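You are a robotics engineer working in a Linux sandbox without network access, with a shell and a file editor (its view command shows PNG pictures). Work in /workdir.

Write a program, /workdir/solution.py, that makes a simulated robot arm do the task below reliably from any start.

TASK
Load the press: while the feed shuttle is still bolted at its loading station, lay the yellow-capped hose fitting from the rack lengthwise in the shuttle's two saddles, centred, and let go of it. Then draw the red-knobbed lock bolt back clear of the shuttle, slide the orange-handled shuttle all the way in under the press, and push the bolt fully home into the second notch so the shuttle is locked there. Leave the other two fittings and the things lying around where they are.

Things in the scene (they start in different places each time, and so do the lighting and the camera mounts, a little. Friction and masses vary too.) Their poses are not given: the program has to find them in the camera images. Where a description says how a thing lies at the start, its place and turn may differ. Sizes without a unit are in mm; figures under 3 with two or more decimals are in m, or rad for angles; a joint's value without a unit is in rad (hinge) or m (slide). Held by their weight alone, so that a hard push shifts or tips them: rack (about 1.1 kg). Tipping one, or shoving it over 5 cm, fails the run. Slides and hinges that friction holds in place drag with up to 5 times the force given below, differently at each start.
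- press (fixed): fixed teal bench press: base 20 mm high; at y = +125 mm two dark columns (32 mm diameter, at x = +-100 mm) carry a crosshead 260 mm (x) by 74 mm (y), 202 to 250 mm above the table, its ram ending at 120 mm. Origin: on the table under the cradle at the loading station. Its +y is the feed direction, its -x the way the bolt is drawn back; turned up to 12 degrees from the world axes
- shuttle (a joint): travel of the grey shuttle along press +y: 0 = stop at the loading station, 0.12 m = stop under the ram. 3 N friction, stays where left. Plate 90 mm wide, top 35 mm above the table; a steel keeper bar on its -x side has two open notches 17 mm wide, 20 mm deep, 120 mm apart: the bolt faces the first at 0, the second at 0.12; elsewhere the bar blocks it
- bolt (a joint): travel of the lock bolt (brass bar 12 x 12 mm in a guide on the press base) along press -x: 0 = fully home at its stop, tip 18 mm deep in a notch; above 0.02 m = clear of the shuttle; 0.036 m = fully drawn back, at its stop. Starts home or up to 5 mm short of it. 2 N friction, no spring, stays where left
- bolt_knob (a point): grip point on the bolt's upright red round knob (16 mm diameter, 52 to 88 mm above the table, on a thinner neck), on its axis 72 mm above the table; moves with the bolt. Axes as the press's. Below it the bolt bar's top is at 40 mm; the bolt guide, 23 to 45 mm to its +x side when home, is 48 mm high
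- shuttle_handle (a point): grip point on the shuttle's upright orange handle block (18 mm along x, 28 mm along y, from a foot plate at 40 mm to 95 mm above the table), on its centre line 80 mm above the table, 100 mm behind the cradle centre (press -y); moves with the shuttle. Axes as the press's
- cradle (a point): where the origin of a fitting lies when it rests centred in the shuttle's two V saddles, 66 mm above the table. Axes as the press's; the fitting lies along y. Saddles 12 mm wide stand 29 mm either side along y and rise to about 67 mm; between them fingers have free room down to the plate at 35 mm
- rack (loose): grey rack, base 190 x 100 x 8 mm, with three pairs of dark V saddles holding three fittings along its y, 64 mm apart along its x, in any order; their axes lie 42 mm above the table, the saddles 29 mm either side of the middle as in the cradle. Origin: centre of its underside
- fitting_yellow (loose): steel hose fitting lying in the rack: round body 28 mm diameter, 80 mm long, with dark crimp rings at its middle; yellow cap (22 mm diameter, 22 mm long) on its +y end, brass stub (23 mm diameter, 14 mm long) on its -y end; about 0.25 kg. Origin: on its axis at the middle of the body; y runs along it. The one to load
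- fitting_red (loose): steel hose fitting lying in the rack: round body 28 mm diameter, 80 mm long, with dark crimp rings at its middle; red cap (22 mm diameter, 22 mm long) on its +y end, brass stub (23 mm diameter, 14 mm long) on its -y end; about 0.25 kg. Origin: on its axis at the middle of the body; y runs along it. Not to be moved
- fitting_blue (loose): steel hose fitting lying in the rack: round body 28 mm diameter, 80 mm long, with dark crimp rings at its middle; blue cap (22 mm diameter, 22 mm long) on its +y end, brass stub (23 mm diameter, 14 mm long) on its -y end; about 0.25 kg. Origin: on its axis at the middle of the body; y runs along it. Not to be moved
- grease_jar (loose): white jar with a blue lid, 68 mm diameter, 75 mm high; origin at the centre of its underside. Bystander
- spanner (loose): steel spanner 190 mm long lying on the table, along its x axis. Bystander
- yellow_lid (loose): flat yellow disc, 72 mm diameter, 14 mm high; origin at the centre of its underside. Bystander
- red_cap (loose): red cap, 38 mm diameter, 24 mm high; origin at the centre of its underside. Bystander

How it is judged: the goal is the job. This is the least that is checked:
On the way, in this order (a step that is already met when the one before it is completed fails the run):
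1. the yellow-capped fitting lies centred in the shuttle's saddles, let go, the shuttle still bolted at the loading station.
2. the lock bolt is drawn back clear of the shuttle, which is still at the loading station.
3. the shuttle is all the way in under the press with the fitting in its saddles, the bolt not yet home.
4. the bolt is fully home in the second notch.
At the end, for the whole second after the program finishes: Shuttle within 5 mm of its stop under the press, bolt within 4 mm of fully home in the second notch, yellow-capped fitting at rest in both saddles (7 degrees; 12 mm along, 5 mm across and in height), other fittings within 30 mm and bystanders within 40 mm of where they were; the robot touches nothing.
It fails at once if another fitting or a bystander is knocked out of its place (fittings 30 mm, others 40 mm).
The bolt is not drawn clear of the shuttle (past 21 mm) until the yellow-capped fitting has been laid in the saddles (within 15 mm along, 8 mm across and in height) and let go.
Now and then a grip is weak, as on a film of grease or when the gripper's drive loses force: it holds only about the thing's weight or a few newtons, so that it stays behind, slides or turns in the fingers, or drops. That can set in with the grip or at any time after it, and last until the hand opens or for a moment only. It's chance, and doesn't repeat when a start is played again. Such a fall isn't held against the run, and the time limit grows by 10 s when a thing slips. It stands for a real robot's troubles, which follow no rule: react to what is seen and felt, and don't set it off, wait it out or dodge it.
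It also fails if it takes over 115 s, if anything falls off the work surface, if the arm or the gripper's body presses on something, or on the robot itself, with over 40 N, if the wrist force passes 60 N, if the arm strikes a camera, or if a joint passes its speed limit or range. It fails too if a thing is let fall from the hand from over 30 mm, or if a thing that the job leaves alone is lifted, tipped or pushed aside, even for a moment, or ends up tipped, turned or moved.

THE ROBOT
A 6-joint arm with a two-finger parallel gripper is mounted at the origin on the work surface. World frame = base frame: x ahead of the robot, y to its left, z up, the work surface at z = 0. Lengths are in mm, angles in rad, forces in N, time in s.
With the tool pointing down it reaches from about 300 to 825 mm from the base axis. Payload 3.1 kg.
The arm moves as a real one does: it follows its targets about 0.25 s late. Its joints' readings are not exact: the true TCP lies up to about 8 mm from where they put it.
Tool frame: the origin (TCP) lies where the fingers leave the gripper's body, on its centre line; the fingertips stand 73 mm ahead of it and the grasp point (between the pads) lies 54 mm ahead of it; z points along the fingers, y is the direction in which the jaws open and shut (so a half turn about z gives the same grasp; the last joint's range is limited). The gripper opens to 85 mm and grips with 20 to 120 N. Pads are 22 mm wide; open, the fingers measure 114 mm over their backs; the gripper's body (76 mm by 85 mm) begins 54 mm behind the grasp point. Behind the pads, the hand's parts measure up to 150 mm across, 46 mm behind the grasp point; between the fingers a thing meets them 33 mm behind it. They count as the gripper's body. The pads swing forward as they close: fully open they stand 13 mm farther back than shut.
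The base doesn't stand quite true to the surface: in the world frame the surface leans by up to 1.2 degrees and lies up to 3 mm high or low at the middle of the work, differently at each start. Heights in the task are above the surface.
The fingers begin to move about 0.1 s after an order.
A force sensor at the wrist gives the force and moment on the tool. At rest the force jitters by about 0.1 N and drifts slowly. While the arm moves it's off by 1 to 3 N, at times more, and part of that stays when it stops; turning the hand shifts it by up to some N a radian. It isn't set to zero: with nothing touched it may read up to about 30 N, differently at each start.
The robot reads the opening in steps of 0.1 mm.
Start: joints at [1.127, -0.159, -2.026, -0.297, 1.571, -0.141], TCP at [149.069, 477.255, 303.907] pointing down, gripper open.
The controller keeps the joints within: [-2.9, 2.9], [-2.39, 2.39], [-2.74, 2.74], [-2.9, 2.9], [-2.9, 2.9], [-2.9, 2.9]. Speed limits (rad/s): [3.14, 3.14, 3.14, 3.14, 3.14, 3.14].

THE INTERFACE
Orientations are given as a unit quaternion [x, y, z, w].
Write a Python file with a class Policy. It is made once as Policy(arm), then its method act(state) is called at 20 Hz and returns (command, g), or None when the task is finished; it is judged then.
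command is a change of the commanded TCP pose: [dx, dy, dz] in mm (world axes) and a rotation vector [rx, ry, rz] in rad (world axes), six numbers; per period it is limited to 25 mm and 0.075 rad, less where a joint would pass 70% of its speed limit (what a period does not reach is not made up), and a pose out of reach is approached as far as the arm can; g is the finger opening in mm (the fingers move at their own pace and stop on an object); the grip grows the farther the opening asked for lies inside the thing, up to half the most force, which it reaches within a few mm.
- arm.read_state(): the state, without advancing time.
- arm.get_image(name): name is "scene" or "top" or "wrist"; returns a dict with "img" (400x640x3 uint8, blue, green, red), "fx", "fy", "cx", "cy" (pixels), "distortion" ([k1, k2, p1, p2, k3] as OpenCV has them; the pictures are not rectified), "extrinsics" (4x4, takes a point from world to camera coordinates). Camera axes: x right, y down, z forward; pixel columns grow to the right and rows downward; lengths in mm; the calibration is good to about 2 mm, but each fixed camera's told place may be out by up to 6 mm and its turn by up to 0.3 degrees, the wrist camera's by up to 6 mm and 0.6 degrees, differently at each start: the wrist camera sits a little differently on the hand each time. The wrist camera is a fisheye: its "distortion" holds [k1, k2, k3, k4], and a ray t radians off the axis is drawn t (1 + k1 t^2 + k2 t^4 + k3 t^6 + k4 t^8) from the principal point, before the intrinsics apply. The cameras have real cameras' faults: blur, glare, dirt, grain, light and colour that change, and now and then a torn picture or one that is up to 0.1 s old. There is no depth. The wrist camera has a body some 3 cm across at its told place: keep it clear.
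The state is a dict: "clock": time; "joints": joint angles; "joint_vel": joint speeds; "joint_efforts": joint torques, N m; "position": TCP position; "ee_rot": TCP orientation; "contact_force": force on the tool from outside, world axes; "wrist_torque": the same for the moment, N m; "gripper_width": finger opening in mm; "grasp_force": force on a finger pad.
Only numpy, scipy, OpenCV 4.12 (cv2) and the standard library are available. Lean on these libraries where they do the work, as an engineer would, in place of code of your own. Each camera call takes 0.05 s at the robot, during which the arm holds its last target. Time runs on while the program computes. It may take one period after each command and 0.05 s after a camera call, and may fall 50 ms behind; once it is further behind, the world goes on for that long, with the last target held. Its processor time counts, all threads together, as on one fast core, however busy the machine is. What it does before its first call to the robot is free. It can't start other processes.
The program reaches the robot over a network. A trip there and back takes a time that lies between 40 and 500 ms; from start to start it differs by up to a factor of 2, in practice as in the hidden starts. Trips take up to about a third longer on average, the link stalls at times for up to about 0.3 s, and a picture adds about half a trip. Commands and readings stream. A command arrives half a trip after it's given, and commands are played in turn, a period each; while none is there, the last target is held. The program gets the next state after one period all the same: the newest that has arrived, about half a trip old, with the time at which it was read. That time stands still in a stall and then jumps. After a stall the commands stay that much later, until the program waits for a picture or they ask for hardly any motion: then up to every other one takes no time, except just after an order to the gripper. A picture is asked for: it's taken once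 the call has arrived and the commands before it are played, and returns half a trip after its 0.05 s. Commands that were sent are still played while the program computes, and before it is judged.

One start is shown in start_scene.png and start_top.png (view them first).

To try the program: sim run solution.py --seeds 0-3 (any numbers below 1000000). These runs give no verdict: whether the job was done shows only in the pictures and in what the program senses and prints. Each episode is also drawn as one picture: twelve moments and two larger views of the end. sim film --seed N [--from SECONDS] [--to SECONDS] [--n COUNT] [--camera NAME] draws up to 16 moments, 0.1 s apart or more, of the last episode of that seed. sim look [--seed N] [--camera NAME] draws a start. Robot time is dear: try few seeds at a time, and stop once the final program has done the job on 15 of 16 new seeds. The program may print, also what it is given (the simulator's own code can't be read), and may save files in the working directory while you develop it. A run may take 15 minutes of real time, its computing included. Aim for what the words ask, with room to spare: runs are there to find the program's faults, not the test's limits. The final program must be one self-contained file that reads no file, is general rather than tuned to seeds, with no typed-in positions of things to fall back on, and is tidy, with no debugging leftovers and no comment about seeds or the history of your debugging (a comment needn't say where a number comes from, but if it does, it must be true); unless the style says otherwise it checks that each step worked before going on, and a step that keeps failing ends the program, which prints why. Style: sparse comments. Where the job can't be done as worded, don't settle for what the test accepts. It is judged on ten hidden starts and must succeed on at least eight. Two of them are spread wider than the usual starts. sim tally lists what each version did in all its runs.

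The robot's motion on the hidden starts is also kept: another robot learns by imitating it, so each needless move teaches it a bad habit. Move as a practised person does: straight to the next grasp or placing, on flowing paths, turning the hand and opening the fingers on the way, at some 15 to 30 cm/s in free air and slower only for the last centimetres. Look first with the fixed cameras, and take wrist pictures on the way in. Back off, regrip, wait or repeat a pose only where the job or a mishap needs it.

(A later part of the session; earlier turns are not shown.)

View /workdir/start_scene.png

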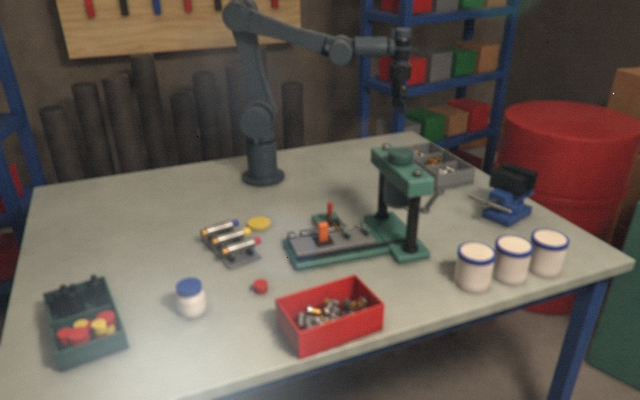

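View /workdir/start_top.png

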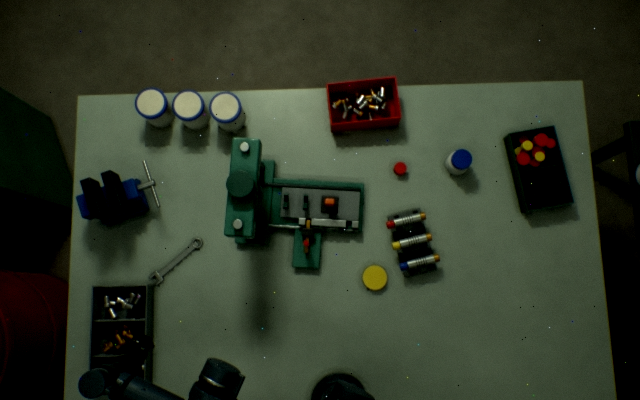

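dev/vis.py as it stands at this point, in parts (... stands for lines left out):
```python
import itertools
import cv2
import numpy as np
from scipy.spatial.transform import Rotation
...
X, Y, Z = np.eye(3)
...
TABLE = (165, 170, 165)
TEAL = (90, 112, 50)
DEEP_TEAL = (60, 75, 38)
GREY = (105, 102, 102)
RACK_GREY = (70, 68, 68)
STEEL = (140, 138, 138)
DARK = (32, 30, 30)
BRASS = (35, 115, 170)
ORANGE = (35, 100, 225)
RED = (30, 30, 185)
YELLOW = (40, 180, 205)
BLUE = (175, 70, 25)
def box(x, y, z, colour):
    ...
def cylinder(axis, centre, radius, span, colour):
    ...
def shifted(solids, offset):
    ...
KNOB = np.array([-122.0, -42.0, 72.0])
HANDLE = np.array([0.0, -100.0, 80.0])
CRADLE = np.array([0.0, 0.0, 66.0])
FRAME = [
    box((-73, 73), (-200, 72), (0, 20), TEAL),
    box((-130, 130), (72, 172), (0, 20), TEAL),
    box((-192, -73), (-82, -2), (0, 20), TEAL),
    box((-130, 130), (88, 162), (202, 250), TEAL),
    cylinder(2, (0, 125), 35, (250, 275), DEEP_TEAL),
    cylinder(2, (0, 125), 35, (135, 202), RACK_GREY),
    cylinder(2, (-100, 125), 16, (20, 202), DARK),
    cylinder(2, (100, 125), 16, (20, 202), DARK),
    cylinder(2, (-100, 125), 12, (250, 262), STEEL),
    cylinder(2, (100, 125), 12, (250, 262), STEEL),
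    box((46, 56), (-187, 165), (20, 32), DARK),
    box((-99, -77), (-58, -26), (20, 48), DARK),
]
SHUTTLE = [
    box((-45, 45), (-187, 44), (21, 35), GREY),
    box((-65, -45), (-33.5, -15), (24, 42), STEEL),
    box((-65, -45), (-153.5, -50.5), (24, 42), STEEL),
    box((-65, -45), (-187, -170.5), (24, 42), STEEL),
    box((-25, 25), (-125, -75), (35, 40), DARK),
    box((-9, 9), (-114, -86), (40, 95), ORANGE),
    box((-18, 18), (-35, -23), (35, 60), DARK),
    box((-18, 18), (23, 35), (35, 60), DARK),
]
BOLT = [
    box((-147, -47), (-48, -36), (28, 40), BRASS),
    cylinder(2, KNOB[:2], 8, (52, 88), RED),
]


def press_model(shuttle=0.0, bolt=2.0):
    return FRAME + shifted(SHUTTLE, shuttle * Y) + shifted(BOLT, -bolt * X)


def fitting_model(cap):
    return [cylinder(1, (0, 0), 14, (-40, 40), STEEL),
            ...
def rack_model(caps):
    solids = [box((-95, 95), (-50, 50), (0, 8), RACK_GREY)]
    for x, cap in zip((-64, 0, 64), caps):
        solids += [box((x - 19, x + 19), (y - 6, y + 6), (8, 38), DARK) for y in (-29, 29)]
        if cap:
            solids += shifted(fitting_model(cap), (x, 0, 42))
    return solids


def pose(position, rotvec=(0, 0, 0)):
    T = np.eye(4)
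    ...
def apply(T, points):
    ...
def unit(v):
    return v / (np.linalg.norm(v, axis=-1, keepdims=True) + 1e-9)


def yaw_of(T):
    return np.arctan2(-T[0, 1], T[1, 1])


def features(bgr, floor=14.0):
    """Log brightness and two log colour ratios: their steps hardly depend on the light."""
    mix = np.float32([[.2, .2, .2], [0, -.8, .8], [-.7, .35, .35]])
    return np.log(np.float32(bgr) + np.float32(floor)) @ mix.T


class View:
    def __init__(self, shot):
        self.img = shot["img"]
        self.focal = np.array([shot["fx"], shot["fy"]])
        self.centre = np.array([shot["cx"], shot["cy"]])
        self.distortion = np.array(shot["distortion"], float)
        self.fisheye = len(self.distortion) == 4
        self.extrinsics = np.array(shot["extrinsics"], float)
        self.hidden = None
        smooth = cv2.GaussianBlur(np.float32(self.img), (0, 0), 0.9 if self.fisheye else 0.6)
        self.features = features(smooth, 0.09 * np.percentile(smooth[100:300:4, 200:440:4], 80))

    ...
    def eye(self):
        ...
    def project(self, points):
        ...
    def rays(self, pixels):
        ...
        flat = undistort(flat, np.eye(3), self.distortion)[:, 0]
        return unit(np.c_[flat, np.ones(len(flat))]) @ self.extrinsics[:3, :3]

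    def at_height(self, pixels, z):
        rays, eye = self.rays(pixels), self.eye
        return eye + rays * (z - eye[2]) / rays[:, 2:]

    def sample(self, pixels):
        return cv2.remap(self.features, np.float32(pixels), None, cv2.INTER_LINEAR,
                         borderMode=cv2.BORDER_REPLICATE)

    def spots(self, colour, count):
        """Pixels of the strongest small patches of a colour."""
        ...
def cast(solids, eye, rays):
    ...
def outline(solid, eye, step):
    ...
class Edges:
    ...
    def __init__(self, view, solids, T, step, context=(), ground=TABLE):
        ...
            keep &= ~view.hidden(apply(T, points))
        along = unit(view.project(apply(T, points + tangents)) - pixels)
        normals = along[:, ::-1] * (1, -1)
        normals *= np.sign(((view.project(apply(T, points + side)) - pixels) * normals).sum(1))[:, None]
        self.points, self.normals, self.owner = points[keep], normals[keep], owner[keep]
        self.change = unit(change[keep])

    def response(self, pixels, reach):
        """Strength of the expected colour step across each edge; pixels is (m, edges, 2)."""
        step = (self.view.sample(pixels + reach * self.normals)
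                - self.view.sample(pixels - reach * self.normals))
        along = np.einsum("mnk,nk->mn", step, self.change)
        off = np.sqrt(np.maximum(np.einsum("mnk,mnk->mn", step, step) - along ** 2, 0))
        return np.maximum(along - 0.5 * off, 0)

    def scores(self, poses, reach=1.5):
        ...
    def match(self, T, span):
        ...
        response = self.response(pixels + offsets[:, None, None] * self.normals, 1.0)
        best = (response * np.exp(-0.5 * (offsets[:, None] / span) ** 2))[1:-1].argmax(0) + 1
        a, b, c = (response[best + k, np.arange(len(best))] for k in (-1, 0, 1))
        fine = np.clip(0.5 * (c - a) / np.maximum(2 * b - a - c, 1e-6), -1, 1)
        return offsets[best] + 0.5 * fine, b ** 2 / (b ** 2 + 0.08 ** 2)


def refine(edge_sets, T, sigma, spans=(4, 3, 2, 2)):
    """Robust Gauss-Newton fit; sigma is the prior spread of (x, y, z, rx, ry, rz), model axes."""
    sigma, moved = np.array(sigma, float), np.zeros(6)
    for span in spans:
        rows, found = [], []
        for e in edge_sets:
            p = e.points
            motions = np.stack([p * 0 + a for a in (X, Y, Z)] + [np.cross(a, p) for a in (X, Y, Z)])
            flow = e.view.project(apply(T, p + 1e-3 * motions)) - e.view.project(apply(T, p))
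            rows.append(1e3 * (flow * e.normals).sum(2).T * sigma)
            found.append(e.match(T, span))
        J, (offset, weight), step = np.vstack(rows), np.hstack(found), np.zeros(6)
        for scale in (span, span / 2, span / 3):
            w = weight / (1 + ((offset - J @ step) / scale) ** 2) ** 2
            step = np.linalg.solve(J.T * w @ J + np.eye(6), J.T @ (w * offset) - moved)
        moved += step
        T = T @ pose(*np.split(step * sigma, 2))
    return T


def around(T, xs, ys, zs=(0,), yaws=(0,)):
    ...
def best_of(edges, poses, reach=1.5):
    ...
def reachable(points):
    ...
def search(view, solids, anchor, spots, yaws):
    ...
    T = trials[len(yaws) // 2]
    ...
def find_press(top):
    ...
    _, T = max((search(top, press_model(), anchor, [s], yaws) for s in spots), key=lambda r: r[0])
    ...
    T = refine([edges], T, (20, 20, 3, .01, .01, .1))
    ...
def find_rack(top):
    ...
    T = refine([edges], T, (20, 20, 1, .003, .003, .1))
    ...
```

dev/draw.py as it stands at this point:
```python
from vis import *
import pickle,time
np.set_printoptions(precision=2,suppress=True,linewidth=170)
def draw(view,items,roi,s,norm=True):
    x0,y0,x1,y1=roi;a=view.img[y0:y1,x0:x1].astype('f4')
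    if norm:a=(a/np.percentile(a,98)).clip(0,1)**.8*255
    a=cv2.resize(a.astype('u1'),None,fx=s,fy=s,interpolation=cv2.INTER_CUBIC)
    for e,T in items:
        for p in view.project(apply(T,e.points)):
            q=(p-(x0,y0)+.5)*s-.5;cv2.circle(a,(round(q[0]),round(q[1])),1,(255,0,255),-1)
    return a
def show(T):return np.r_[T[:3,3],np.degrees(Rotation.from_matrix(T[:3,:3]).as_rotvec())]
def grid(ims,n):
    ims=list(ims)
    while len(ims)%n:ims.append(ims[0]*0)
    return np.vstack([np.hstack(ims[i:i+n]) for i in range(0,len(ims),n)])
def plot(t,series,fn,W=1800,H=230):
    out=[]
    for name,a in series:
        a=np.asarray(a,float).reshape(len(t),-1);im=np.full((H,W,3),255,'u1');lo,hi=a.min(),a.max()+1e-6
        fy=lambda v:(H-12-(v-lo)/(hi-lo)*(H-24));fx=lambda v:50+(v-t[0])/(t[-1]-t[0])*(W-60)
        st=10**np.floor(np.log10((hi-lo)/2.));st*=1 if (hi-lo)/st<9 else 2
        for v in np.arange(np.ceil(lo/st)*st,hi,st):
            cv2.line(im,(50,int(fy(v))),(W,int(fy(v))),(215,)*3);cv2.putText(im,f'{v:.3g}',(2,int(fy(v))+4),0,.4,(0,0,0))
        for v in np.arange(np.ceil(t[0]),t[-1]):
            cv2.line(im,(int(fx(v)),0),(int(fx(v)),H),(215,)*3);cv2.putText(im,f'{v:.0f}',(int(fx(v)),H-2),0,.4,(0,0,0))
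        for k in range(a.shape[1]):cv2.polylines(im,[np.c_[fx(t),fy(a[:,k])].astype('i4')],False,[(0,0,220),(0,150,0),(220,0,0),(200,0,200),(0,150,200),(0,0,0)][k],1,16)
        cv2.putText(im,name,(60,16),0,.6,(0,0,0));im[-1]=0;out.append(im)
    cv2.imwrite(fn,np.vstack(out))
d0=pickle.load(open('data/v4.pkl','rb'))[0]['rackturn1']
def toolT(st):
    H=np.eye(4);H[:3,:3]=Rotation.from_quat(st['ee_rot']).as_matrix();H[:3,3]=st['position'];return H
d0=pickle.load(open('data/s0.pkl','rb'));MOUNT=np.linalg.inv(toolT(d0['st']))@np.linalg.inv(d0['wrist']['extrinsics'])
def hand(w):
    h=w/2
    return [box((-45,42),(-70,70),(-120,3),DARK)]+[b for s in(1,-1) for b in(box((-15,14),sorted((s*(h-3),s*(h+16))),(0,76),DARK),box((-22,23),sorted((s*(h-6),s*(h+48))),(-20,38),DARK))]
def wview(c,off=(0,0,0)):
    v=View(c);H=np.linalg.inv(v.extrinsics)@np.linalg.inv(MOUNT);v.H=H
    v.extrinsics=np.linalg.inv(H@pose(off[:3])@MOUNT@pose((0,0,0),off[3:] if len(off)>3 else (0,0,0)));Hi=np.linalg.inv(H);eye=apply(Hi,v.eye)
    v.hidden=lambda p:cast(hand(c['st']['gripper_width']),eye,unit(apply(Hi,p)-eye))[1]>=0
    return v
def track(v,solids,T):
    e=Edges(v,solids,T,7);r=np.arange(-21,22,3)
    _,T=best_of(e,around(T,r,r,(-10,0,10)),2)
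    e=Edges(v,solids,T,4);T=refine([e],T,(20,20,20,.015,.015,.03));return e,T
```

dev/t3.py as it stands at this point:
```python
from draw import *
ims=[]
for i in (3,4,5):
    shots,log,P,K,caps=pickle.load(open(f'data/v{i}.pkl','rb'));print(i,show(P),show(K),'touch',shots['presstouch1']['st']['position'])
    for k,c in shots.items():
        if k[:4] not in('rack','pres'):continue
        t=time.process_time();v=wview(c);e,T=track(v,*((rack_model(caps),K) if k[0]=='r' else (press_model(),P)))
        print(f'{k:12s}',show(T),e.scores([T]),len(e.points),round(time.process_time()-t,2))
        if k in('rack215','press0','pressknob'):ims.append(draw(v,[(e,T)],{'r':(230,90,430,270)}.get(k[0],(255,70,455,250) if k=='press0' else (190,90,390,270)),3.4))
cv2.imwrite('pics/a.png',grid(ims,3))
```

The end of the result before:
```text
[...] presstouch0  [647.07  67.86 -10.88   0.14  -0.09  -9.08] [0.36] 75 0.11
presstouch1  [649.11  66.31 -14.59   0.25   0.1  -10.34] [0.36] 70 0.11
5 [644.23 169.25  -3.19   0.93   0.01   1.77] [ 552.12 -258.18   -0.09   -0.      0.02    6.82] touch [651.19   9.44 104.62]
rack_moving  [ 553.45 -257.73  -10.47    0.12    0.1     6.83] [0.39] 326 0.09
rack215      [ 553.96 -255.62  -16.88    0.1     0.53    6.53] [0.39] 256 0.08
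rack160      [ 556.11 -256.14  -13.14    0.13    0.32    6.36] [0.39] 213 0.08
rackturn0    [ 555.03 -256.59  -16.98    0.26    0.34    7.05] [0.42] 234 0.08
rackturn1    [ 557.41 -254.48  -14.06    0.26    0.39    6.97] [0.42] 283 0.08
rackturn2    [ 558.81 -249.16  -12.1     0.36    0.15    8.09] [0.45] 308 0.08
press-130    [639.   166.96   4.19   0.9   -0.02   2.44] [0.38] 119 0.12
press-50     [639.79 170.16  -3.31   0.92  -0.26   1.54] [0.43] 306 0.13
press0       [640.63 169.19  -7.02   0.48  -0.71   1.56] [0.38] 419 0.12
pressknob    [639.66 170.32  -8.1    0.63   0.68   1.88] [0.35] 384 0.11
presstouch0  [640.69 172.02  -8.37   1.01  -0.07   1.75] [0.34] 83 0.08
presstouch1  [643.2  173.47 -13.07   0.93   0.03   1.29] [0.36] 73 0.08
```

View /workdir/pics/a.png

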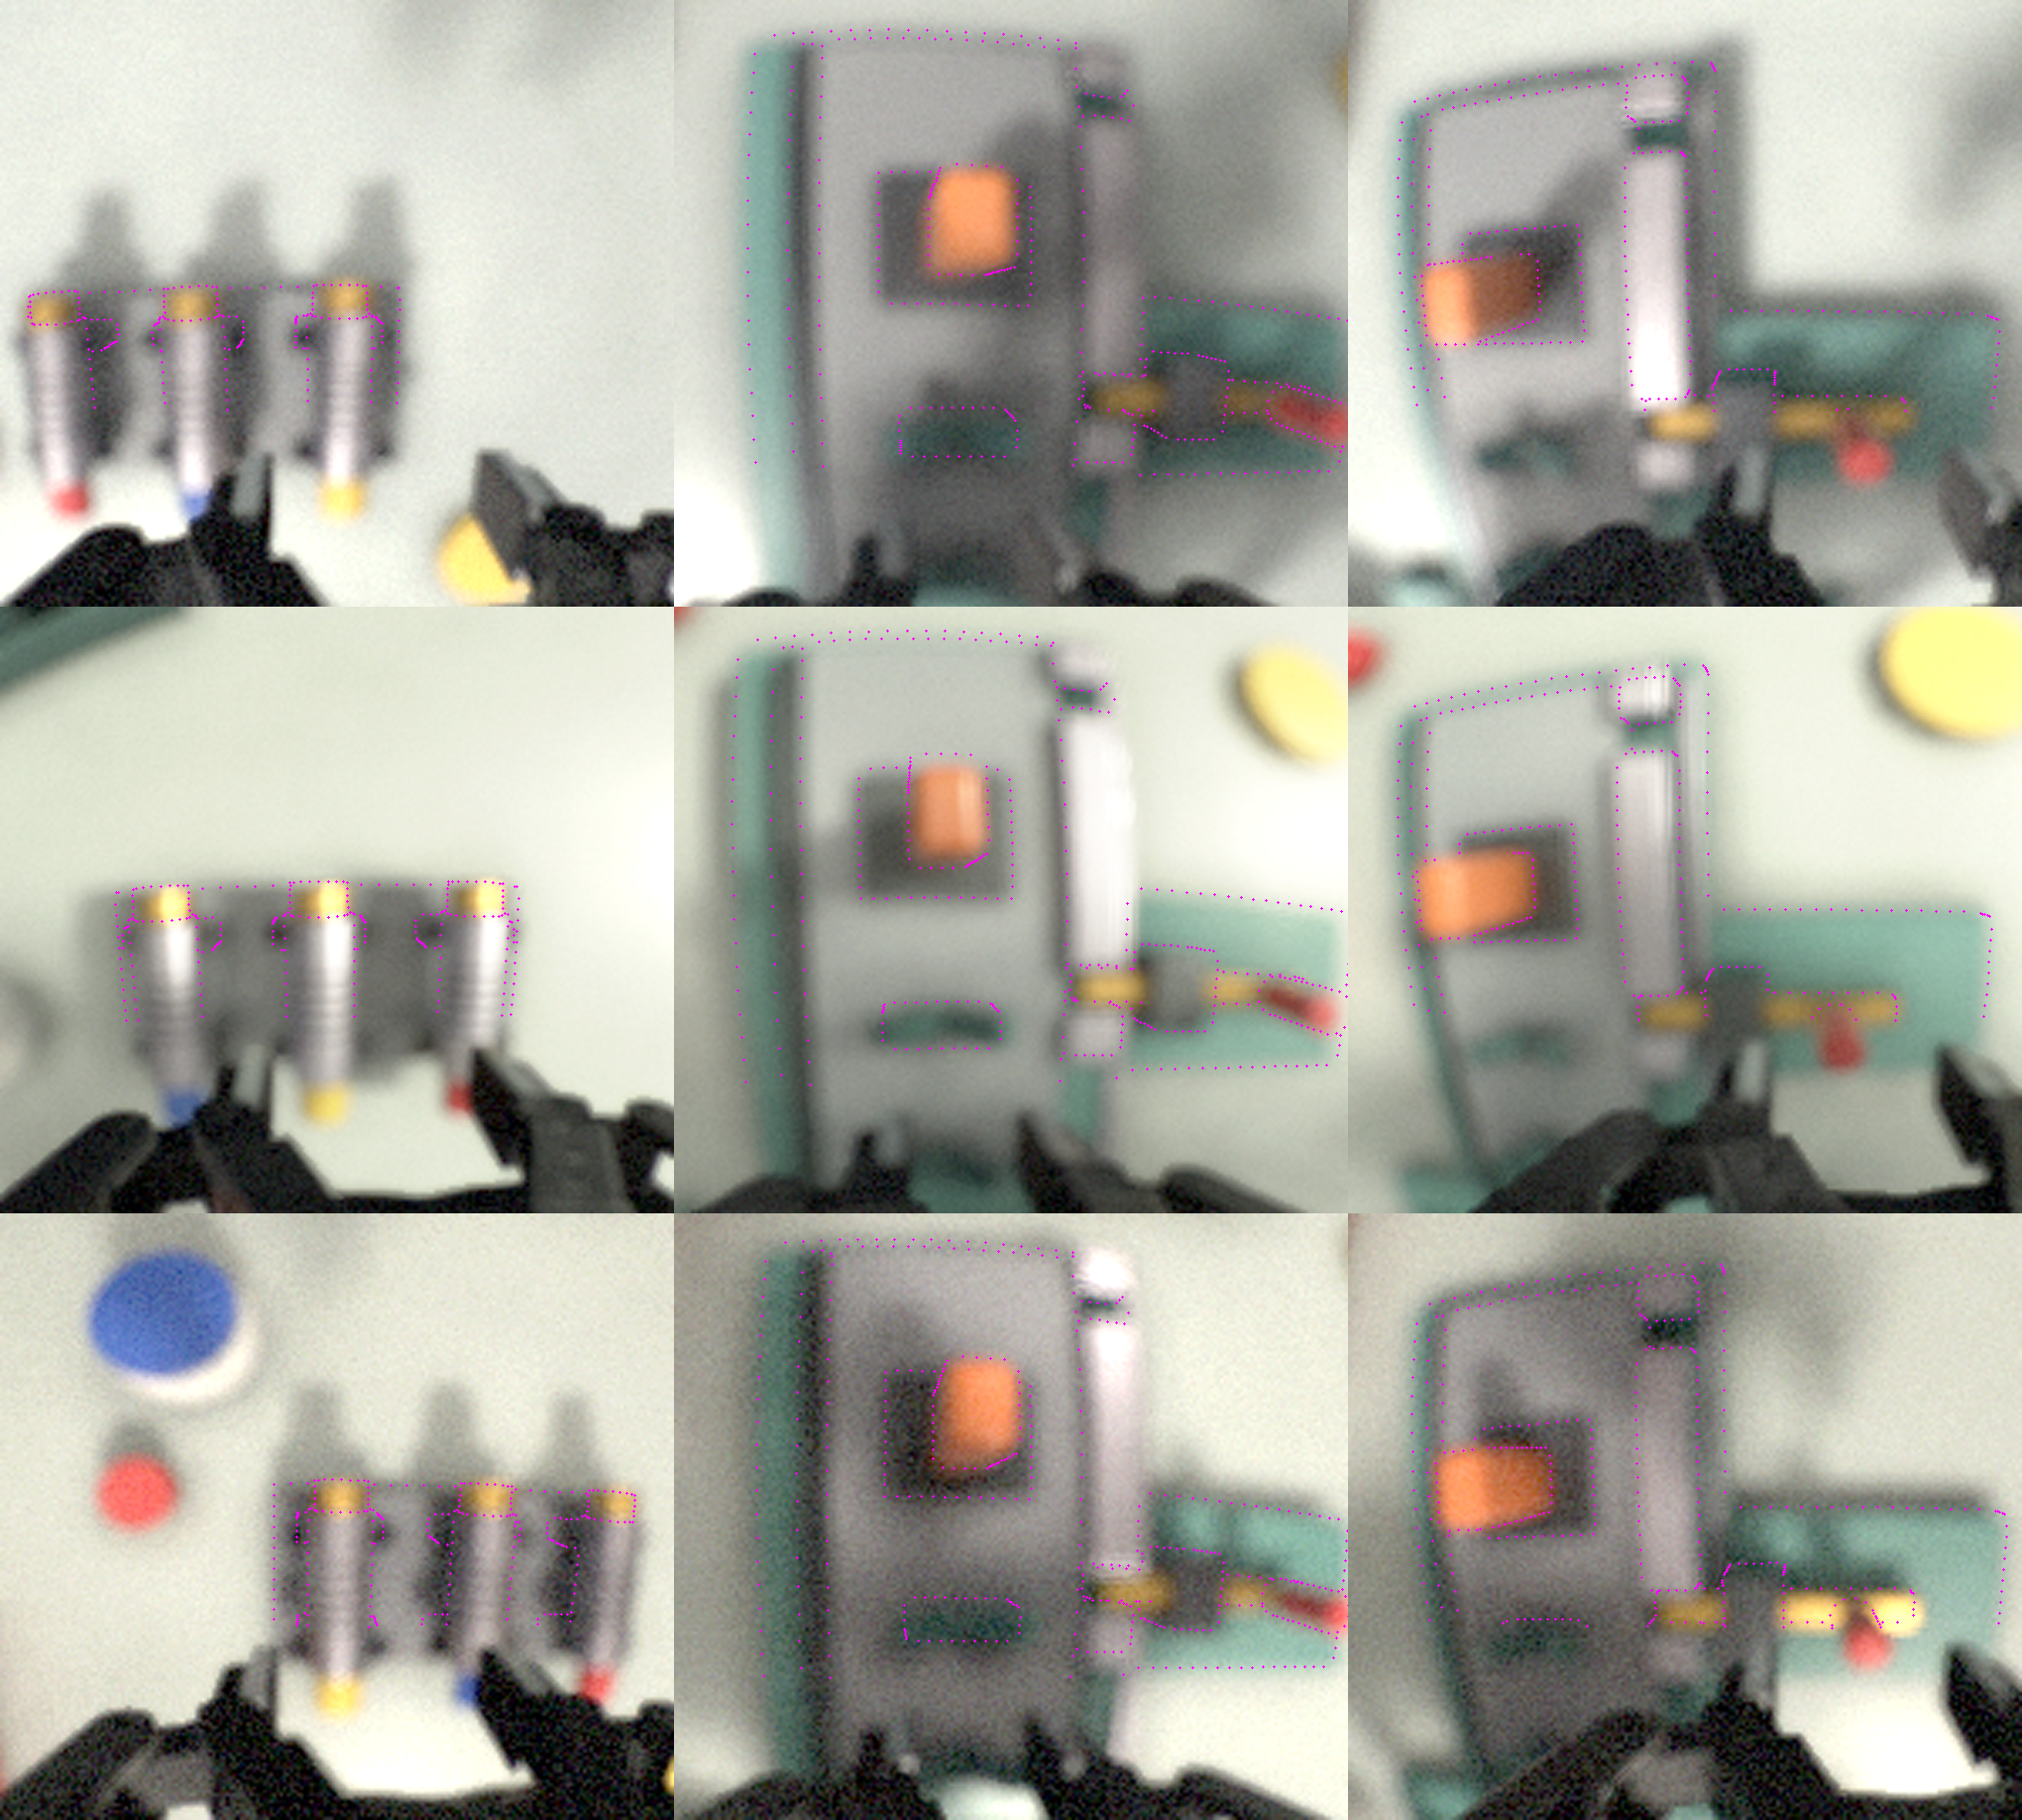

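```bash
cd /workdir; cat > dev/t4.py <<'E'
from draw import *
R=[]
for i in range(12):
    d=pickle.load(open(f'data/s{i}.pkl','rb'));v=View(d['top']);s,P=find_press(v);r,K,caps,r2=find_rack(v);R.append((P,K,caps))
pickle.dump(R,open('data/coarse.pkl','wb'))
def avg(k,x0,x1,y0,y1,z,s=.25):
    A=[]
    for i in (0,1,3,4,5,6,7,8,9,10):
        v=View(pickle.load(open(f'data/s{i}.pkl','rb'))['top']);gx,gy=np.meshgrid(np.arange(x0,x1,s),np.arange(y1,y0,-s))
        a=cv2.remap(v.img,v.project(apply(R[i][k],np.stack([gx,gy,gx*0+z],-1))).astype('f4'),None,cv2.INTER_CUBIC).astype('f4');A.append(a/a.mean())
    a=np.mean(A,0);a=a+1.2*(a-cv2.GaussianBlur(a,(0,0),10));a=((a/np.percentile(a,99)).clip(0,1)**.7*255).astype('u1')
    for x in range(x0,x1,10):
        for y in range(y0,y1,10):cv2.circle(a,(int((x-x0)/s),int((y1-y)/s)),2 if x%50==0 and y%50==0 else 1,(255,0,255) if x%50==0 or y%50==0 else (255,255,0),-1)
    return a
cv2.imwrite('pics/a.png',np.hstack([avg(0,-200,100,-210,90,37),avg(1,-110,110,-150,150,42)]))
E
OMP_NUM_THREADS=1 python3 dev/t4.py
```

View /workdir/pics/a.png

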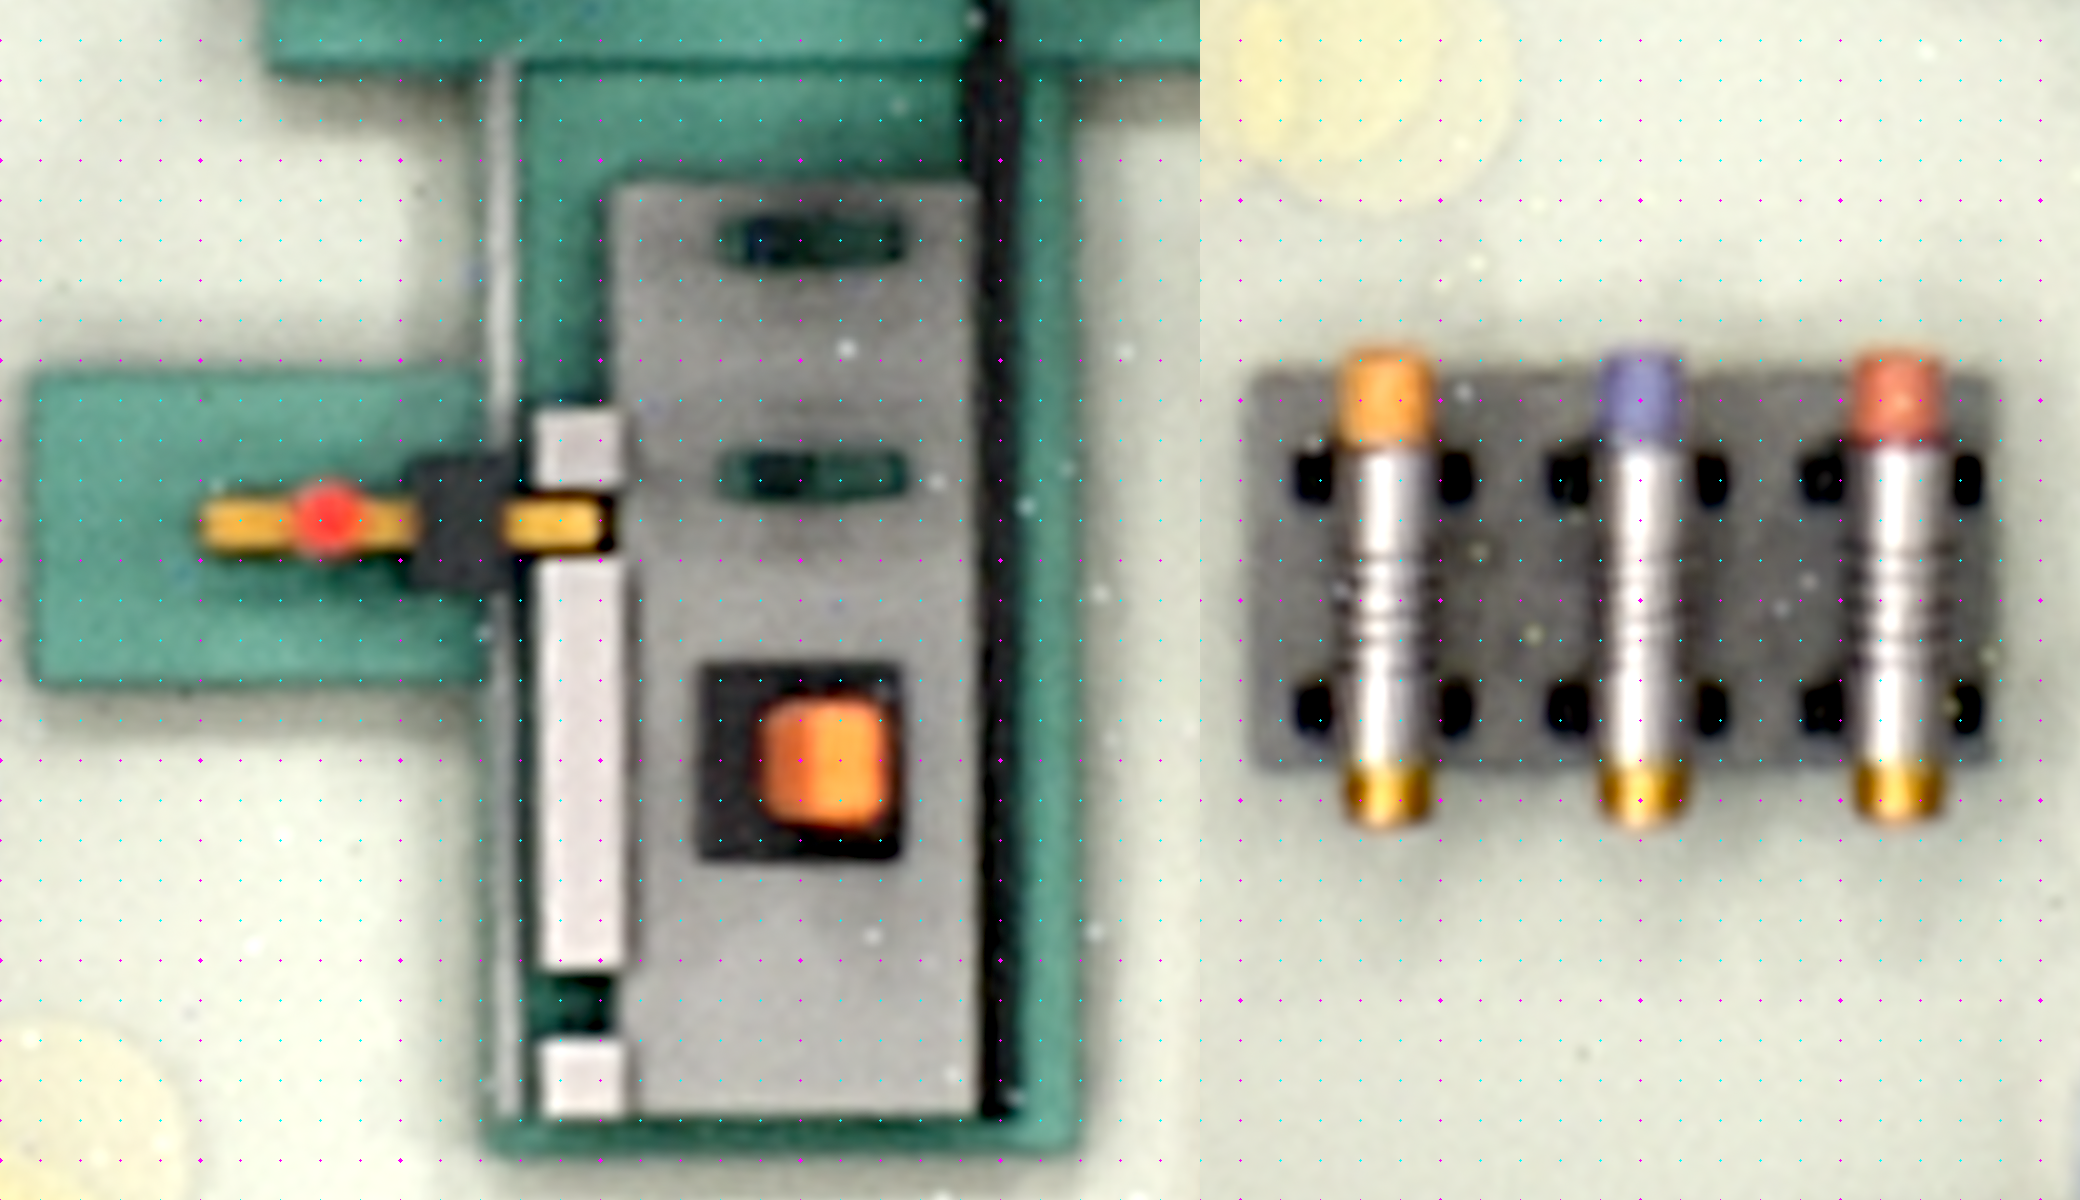

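```bash
cd /workdir; python3 - <<'E'
s=open('dev/vis.py').read()
a=s.index('KNOB =');b=s.index('def press_model')
s=s[:a]+'''KNOB = np.array([-120.0, -40.0, 72.0])
HANDLE = np.array([0.0, -100.0, 80.0])
CRADLE = np.array([0.0, 0.0, 66.0])
FRAME = [
    box((-74, 74), (-200, 75), (0, 20), TEAL),
    box((-130, 130), (75, 175), (0, 20), TEAL),
    box((-190, -74), (-80, 0), (0, 20), TEAL),
    box((-130, 130), (88, 162), (202, 250), TEAL),
    cylinder(2, (0, 125), 35, (250, 275), DEEP_TEAL),
    cylinder(2, (0, 125), 35, (135, 202), RACK_GREY),
    cylinder(2, (-100, 125), 16, (20, 202), DARK),
    cylinder(2, (100, 125), 16, (20, 202), DARK),
    cylinder(2, (-100, 125), 12, (250, 262), STEEL),
    cylinder(2, (100, 125), 12, (250, 262), STEEL),
    box((46, 56), (-188, 165), (20, 30), DARK),
    box((-73, -67), (-188, 75), (20, 25), GREY),
    box((-97, -75), (-56, -24), (20, 48), DARK),
]
SHUTTLE = [
    box((-45, 45), (-188, 45), (21, 35), GREY),
    box((-65, -45), (-31.5, -12), (24, 42), STEEL),
    box((-65, -45), (-151.5, -48.5), (24, 42), STEEL),
    box((-65, -45), (-188, -168.5), (24, 42), STEEL),
    box((-25, 25), (-125, -75), (35, 40), DARK),
    box((-9, 9), (-114, -86), (40, 95), ORANGE),
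    box((-21, 21), (-35, -23), (35, 60), DEEP_TEAL),
    box((-21, 21), (23, 35), (35, 60), DEEP_TEAL),
]
BOLT = [
    box((-147, -47), (-46, -34), (28, 40), BRASS),
    cylinder(2, KNOB[:2], 8, (52, 88), RED),
]


'''+s[b:]
s=s.replace("(x - 19, x + 19)","(x - 21, x + 21)")
s=s.replace('''def features(bgr, floor=14.0):
    """Log brightness and two log colour ratios: their steps hardly depend on the light."""
    mix = np.float32([[.2, .2, .2], [0, -.8, .8], [-.7, .35, .35]])
    return np.log(np.float32(bgr) + np.float32(floor)) @ mix.T''','''MIX = np.float32([[.2, .2, .2], [0, -.8, .8], [-.7, .35, .35]]).T
G=[1.0]
def features(bgr, floor=14.0):
    """Log brightness and two log colour ratios: their steps hardly depend on the light."""
    return np.log(np.float32(bgr) + np.float32(floor)) @ MIX


def sample(image, pixels):
    return cv2.remap(image, np.float32(pixels), None, cv2.INTER_LINEAR, borderMode=cv2.BORDER_REPLICATE)''')
s=s.replace('''        self.features = features(smooth, 0.09 * np.percentile(smooth[100:300:4, 200:440:4], 80))
''','''        floor = float(0.09 * np.percentile(smooth[100:300:4, 200:440:4], 80)) + 1
        self.features = features(smooth, floor)
        self.light = cv2.GaussianBlur((np.float32(self.img) + floor) ** G[0], (0, 0), 0.9 if self.fisheye else 0.6)
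''')
a=s.index('    def sample(self');b=s.index('    def spots');s=s[:a]+s[b:]
a=s.index('    def response(self');b=s.index('def refine')
s=s[:a]+'''    def response(self, step):
        """How much of each colour step, shaped (m, edges, 3), is of the expected kind."""
        along = np.einsum("mnk,nk->mn", step, self.change)
        off = np.sqrt(np.maximum(np.einsum("mnk,mnk->mn", step, step) - along ** 2, 0))
        return np.maximum(along - 0.5 * off, 0)

    def scores(self, poses, reach=1.5):
        poses, image = np.asarray(poses), self.view.features
        pixels = self.view.project(self.points @ poses[:, :3, :3].transpose(0, 2, 1) + poses[:, None, :3, 3])
        across = reach * self.normals
        response = self.response(sample(image, pixels + across) - sample(image, pixels - across))
        return (response / (response + 0.12)).mean(1)

    def match(self, T, span):
        """Pixel offset to the best nearby image edge along each normal, and its weight."""
        offsets = np.arange(-span - 1.5, span + 1.6, 0.5)
        pixels = self.view.project(apply(T, self.points))
        profile = sample(self.view.light, pixels + offsets[:, None, None] * self.normals)
        response = self.response((profile[4:] - profile[:-4]) / (G[0] * profile.mean(0)) @ MIX)
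        offsets = offsets[2:-2]
        best = (response * np.exp(-0.2 * (offsets[:, None] / span) ** 2))[1:-1].argmax(0) + 1
        a, b, c = (response[best + k, np.arange(len(best))] for k in (-1, 0, 1))
        fine = np.clip(0.5 * (c - a) / np.maximum(2 * b - a - c, 1e-6), -1, 1)
        return offsets[best] + 0.5 * fine, b ** 2 / (b ** 2 + 0.06 ** 2)


'''+s[b:]
open('dev/vis.py','w').write(s)
s=open('dev/draw.py').read()
a=s.index('    return [box((-45,42)');b=s.index('def wview')
s=s[:a]+"    return [box((-200,13),(-75,75),(-120,0),DARK)]+[b for s in(1,-1) for b in(box((-14,13),sorted((s*(h-3),s*(h+14))),(0,74),DARK),box((-22,20),sorted((s*(h-4),s*(h+48))),(-20,23),DARK))]\n"+s[b:]
open('dev/draw.py','w').write(s)
E
cat > dev/ba.py <<'E'
from draw import *
import sys
G[0]=float(sys.argv[1])
C=pickle.load(open('data/coarse.pkl','rb'));obs=[]
for i in range(11):
    d=pickle.load(open(f'data/s{i}.pkl','rb'))
    for n in('top','scene'):
        v=View(d[n]);obs.append([v,track(v,press_model(),C[i][0])[1],f'{n}{i}'])
for i in (3,4,5):
    shots,log,P,K,caps=pickle.load(open(f'data/v{i}.pkl','rb'))
    for k,c in shots.items():
        if k[:4]=='pres':v=wview(c);obs.append([v,track(v,press_model(),P)[1],f'{i}{k}'])
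        if k[:4]=='rack':print(i,k,show(track(wview(c),rack_model(caps),K)[1]))
M=[(b.copy(),a,c) for b,a,c in press_model(0,2.5)];M0=np.array([m[0] for m in M])
# groups of (solid,side,axis,sign)
g=lambda ss,side,ax:[(s,side,ax,1) for s in ss];sym=lambda ss,ax:[(s,k,ax,2*k-1) for s in ss for k in(0,1)]
PAR=dict(basex0=g([0],0,0),basex1=g([0],1,0),basey=g([0],0,1),colx=sym([1],0),coly=sym([1],1),colz=g([1],1,2),wingx=g([2],0,0),wingy0=g([2],0,1),wingy1=g([2],1,1),capr=sym([4],0)+sym([4],1),capz=g([4],1,2),ramr=sym([5],0)+sym([5],1),ramz=g([5],0,2),nutr=sym([8,9],0)+sym([8,9],1),nutz=g([8,9],1,2),
railx0=g([10],0,0),railx=g([10],1,0),railz=g([10],1,2),lrx0=g([11],0,0),lrx1=g([11],1,0),lrz=g([11],1,2),guidey=sym([12],1),plate0=g([13,16],0,1),plate1=g([13],1,1),keepz=g([14,15,16],1,2),keepx0=g([14,15,16],0,0),keepx1=g([14,15,16],1,0),
notch=g([12,14,15,21,22],0,1)+g([12,14,15,16,21,22],1,1),footx=sym([17],0),footy=sym([17],1),hx=sym([18],0),hy=sym([18],1),hz=g([18],1,2),sadx=sym([19,20],0),sadz=g([19,20],1,2),b0=g([21],0,0),b1=g([21],1,0),kx=g([22],0,0)+g([22],1,0),gx=g([12],0,0)+g([12],1,0))
x=np.zeros(len(PAR))
for it in range(5):
    H=np.eye(len(PAR))/2;bb=-x/2;tot=[]
    for o in obs:
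        v=o[0];e=Edges(v,M,o[1],4 if v.fisheye else 7);T=o[1]=refine([e],o[1],(20,20,20 if v.fisheye else 2,.01,.01,.03),(3,2))
        off,w=e.match(T,2);w=w/(1+(off/.8)**2)**2;p=e.points;tot.append(w.mean());B=np.array([m[0] for m in M])[e.owner];f=(p-B[:,0])/(B[:,1]-B[:,0])
        mo=[p*0+a for a in(X,Y,Z)]+[np.cross(a,p)/100 for a in(X,Y,Z)]
        for gr in PAR.values():
            m=p*0
            for s,side,ax,sg in gr:m[:,ax]+=(e.owner==s)*sg*(f[:,ax] if side else 1-f[:,ax])
            mo.append(m)
        J=1e3*((v.project(apply(T,p+1e-3*np.array(mo)))-v.project(apply(T,p)))*e.normals).sum(2).T
        A=J.T*w@J;b=J.T@(w*off);Ki=A[6:,:6]@np.linalg.inv(A[:6,:6]+np.diag([.01,.01,.01,1,1,.1]));H+=A[6:,6:]-Ki@A[:6,6:];bb+=b[6:]-Ki@b[:6]
    if it in(0,4):
        print('fit',np.mean(tot[:22:2]),np.mean(tot[1:22:2]),np.mean(tot[22:]))
        for o in obs[22:]:print(f'{o[2]:14s}',show(o[1]))
    dx=np.linalg.solve(H,bb)*1.3;x+=dx
    for d,gr in zip(dx,PAR.values()):
        for s,side,ax,sg in gr:M[s][0][side,ax]+=sg*d
print({k:round(float(M[gr[0][0]][0][gr[0][1],gr[0][2]]),1) for k,gr in PAR.items()})
E
export OMP_NUM_THREADS=1; python3 dev/ba.py 1 > /tmp/1.txt & python3 dev/ba.py 2.2 > /tmp/2.txt; wait; paste <(head -n -1 /tmp/1.txt) <(head -n -1 /tmp/2.txt); tail -qn1 /tmp/1.txt /tmp/2.txt
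```

```text
3 rack_moving [ 531.45 -233.63   -6.2     0.18    0.05  -11.18]	3 rack_moving [ 529.8  -233.83   -0.36   -0.04    0.49  -10.33]
3 rack215 [ 531.15 -232.36   -9.33   -0.1    -0.2   -10.77]	3 rack215 [ 530.79 -232.53   -5.05   -0.19    0.08  -10.37]
3 rack160 [ 531.03 -232.38   -8.65    0.21   -0.26   -9.94]	3 rack160 [ 530.62 -232.84   -7.9    -0.05    0.43   -9.9 ]
3 rackturn0 [ 529.73 -233.88   -6.03   -0.29    0.13  -10.33]	3 rackturn0 [ 530.43 -234.66    1.36   -0.27   -0.07  -10.31]
3 rackturn1 [ 528.92 -232.91   -6.41   -0.34    0.2   -10.61]	3 rackturn1 [ 529.25 -232.53   -3.84   -0.51    0.39  -10.83]
3 rackturn2 [ 529.51 -233.9    -5.95    0.15    0.08  -11.03]	3 rackturn2 [ 529.4  -232.52   -2.99    0.25    0.25  -11.12]
4 rack_moving [ 515.35 -346.4    -2.82   -0.44    0.46  -10.2 ]	4 rack_moving [ 515.62 -346.6    -1.19   -0.71    0.34  -10.03]
4 rack215 [ 514.85 -346.52    1.77   -0.23   -0.05   -9.71]	4 rack215 [ 515.14 -346.99    2.23   -0.59    0.38  -10.07]
4 rack160 [ 514.89 -346.86   -0.12   -0.52    0.39   -9.8 ]	4 rack160 [ 515.34 -347.09    0.36   -0.68    0.36   -9.8 ]
4 rackturn0 [ 514.54 -346.58    0.1    -0.63    0.42   -9.44]	4 rackturn0 [ 515.04 -346.61    0.59   -0.84    0.39   -9.6 ]
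4 rackturn1 [ 515.01 -345.31   -7.76   -0.68    0.2   -10.01]	4 rackturn1 [ 515.6  -345.13   -4.62   -0.72    0.22   -9.8 ]
4 rackturn2 [ 515.06 -343.79   -5.63    0.5     0.3    -9.64]	4 rackturn2 [ 515.95 -344.02   -4.3    -0.      0.59   -9.1 ]
5 rack_moving [ 553.33 -257.75  -12.1    -0.1     0.32    7.29]	5 rack_moving [ 555.02 -257.44   -8.47   -0.14   -0.16    7.51]
5 rack215 [ 554.18 -255.47  -13.34    0.47    0.3     7.31]	5 rack215 [ 555.83 -257.55   -2.53    0.18    0.01    7.22]
5 rack160 [ 554.23 -256.08  -13.53    0.26    0.26    7.49]	5 rack160 [ 555.95 -257.76   -9.56    0.34    0.28    8.21]
5 rackturn0 [ 555.05 -256.72  -14.3     0.08   -0.01    7.09]	5 rackturn0 [ 555.37 -256.6    -8.61    0.44    0.01    7.65]
5 rackturn1 [ 558.73 -254.49  -10.15   -0.18    0.28    7.65]	5 rackturn1 [ 559.45 -254.15  -11.13   -0.1     0.08    7.34]
5 rackturn2 [ 558.12 -248.97  -12.63    0.7     0.34    7.37]	5 rackturn2 [ 558.   -248.03   -9.96    1.      0.55    7.4 ]
fit 0.41679836593249964 0.2772381601603391 0.18116975174555663	fit 0.3167456793297693 0.27669594280681015 0.1554015591003336
3press-130     [647.13 150.17   1.84   0.11  -0.19   1.65]	3press-130     [645.74 152.16  -1.03  -0.18  -0.2    2.28]
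3press-50      [644.61 151.92   3.3   -0.86  -1.86   2.72]	3press-50      [645.35 151.46   4.    -0.8   -2.38   2.41]
3press0        [644.11 150.48   1.    -0.94  -1.42   2.41]	3press0        [644.18 151.15   2.13  -0.7   -1.92   2.5 ]
3pressknob     [645.82 150.88   0.68   0.49  -0.95   1.47]	3pressknob     [646.83 150.55   0.82  -0.64  -2.04   0.71]
3presstouch0   [651.05 152.86  -1.57   0.12  -0.67  -0.18]	3presstouch0   [650.05 151.93   3.73  -0.04  -0.67  -0.12]
3presstouch1   [653.84 154.35  -5.53   0.1   -0.54  -0.66]	3presstouch1   [654.57 153.62  -0.94  -0.03  -0.64  -0.99]
4press-130     [646.68  62.95  -0.45   0.1    0.17  -9.95]	4press-130     [643.69  62.82  -1.18   0.16   1.6   -9.19]
4press-50      [643.98  63.99  -4.26  -1.52  -0.12  -8.56]	4press-50      [644.    62.63   0.02   0.82  -0.81  -9.13]
4press0        [643.53  62.24  -0.89  -0.9   -0.1   -8.52]	4press0        [643.32  62.57  -1.88  -0.11  -1.38  -9.05]
4pressknob     [645.22  64.33  -6.25   0.7    0.31  -9.47]	4pressknob     [644.19  63.86  -4.89  -0.04  -0.4   -9.44]
4presstouch0   [643.96  67.1   -7.42   0.17  -0.07  -8.7 ]	4presstouch0   [640.39  64.71   1.32   0.01  -0.15  -8.4 ]
4presstouch1   [647.45  65.67  -6.19   0.17   0.12  -9.89]	4presstouch1   [643.71  64.67  -3.69  -0.    -0.15  -9.06]
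5press-130     [639.3  169.37  -0.     0.63  -0.     2.4 ]	5press-130     [638.37 169.39  -3.42   0.87   0.39   2.75]
5press-50      [639.37 168.52  -0.51   0.99   0.15   1.85]	5press-50      [639.41 168.58   1.29   0.92  -0.23   1.92]
5press0        [639.24 167.52  -2.8   -0.27  -1.22   1.78]	5press0        [637.83 169.59   0.39   0.66  -0.27   2.61]
5pressknob     [638.1  170.27  -7.41   0.56   0.11   2.69]	5pressknob     [639.12 169.82  -6.34   0.56  -0.55   2.06]
5presstouch0   [640.87 171.99   1.21   0.74  -0.15   1.39]	5presstouch0   [638.26 170.66   6.07   0.82  -0.19   1.85]
5presstouch1   [642.34 170.88   0.64   0.73  -0.06   0.96]	5presstouch1   [641.29 170.18   4.05   0.64  -0.01   0.96]
fit 0.4502090716465394 0.29894845946645054 0.1915895114863523	fit 0.38845060841208934 0.29915944084624263 0.16073760195163447
3press-130     [646.1  151.28   1.31   0.64  -0.3    2.01]	3press-130     [645.08 152.15  -3.26  -0.21  -0.5    2.24]
3press-50      [645.11 151.11   2.65  -0.7   -1.3    2.48]	3press-50      [644.46 151.2   -0.29  -0.77  -0.62   2.51]
3press0        [643.49 149.8    0.87  -0.97  -0.12   2.52]	3press0        [644.3  150.36  -0.6    0.2   -0.72   2.25]
3pressknob     [645.   151.43   0.1    0.23  -0.59   1.92]	3pressknob     [645.35 150.24  -0.58  -0.57  -0.44   1.4 ]
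3presstouch0   [651.05 153.12  -1.88   0.14  -0.81  -0.21]	3presstouch0   [651.88 151.21   3.1   -0.16  -0.74  -0.8 ]
3presstouch1   [653.81 153.96  -0.71   0.31  -0.57  -0.89]	3presstouch1   [656.09 153.13  -0.53  -0.03  -0.68  -1.78]
4press-130     [645.17  62.48   2.    -0.16   0.28  -9.6 ]	4press-130     [643.2   62.91  -0.74   0.38   1.15  -9.16]
4press-50      [644.31  63.01  -5.11  -1.37  -0.22  -8.8 ]	4press-50      [643.12  64.7   -2.07   0.89  -0.01  -8.19]
4press0        [644.06  61.66  -2.89  -2.32  -0.97  -8.51]	4press0        [643.08  62.97  -3.84   0.18  -0.61  -8.4 ]
4pressknob     [644.13  64.97  -6.84   0.46   0.94  -9.1 ]	4pressknob     [644.1   64.03  -5.82  -0.01   0.33  -9.23]
4presstouch0   [643.62  67.57  -8.41   0.42  -0.03  -8.38]	4presstouch0   [642.38  62.27   7.98   0.06  -0.04  -9.89]
4presstouch1   [647.89  66.04  -7.08   0.19   0.29 -10.06]	4presstouch1   [641.99  64.65   0.27   0.02  -0.18  -8.88]
5press-130     [638.67 169.47   0.04   0.53   0.25   2.43]	5press-130     [637.93 169.15  -3.55   0.97   0.29   2.66]
5press-50      [638.8  169.16  -1.63   0.85   0.28   2.06]	5press-50      [638.21 169.54  -0.92   1.1   -0.03   2.29]
5press0        [639.68 167.23  -4.07  -0.86  -1.37   1.91]	5press0        [636.7  170.31  -3.05   1.42   0.19   2.84]
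5pressknob     [637.86 170.16  -7.26   0.35   0.4    2.77]	5pressknob     [638.55 170.04  -7.25   0.3    0.32   2.49]
5presstouch0   [642.89 172.8   -0.67   0.55  -0.18   0.59]	5presstouch0   [637.13 171.01   2.72   0.8   -0.23   2.06]
5presstouch1   [642.74 171.1    0.59   0.65   0.09   0.8 ]	5presstouch1   [640.23 170.5    2.21   0.75   0.23   1.18]
{'basex0': -75.7, 'basex1': 74.9, 'basey': -199.9, 'colx': -129.4, 'coly': 76.4, 'colz': 22.4, 'wingx': -189.8, 'wingy0': -80.0, 'wingy1': 0.1, 'capr': -35.3, 'capz': 277.4, 'ramr': -37.6, 'ramz': 131.6, 'nutr': -111.2, 'nutz': 263.6, 'railx0': 47.0, 'railx': 56.2, 'railz': 30.7, 'lrx0': -74.5, 'lrx1': -67.2, 'lrz': 23.8, 'guidey': -55.2, 'plate0': -188.5, 'plate1': 45.7, 'keepz': 45.0, 'keepx0': -62.3, 'keepx1': -47.0, 'notch': -55.2, 'footx': -25.3, 'footy': -125.6, 'hx': -8.0, 'hy': -112.6, 'hz': 95.3, 'sadx': -20.7, 'sadz': 59.0, 'b0': -148.3, 'b1': -49.2, 'kx': -130.6, 'gx': -96.7}
{'basex0': -75.5, 'basex1': 76.2, 'basey': -200.7, 'colx': -130.6, 'coly': 75.7, 'colz': 23.0, 'wingx': -190.8, 'wingy0': -80.1, 'wingy1': 1.0, 'capr': -35.7, 'capz': 277.6, 'ramr': -38.2, 'ramz': 131.7, 'nutr': -110.1, 'nutz': 263.9, 'railx0': 45.0, 'railx': 57.5, 'railz': 31.1, 'lrx0': -74.1, 'lrx1': -67.7, 'lrz': 24.3, 'guidey': -56.0, 'plate0': -187.1, 'plate1': 45.7, 'keepz': 44.6, 'keepx0': -61.5, 'keepx1': -47.2, 'notch': -56.0, 'footx': -26.7, 'footy': -126.6, 'hx': -7.4, 'hy': -112.0, 'hz': 94.7, 'sadx': -21.9, 'sadz': 61.5, 'b0': -148.3, 'b1': -49.2, 'kx': -131.7, 'gx': -96.2}
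```

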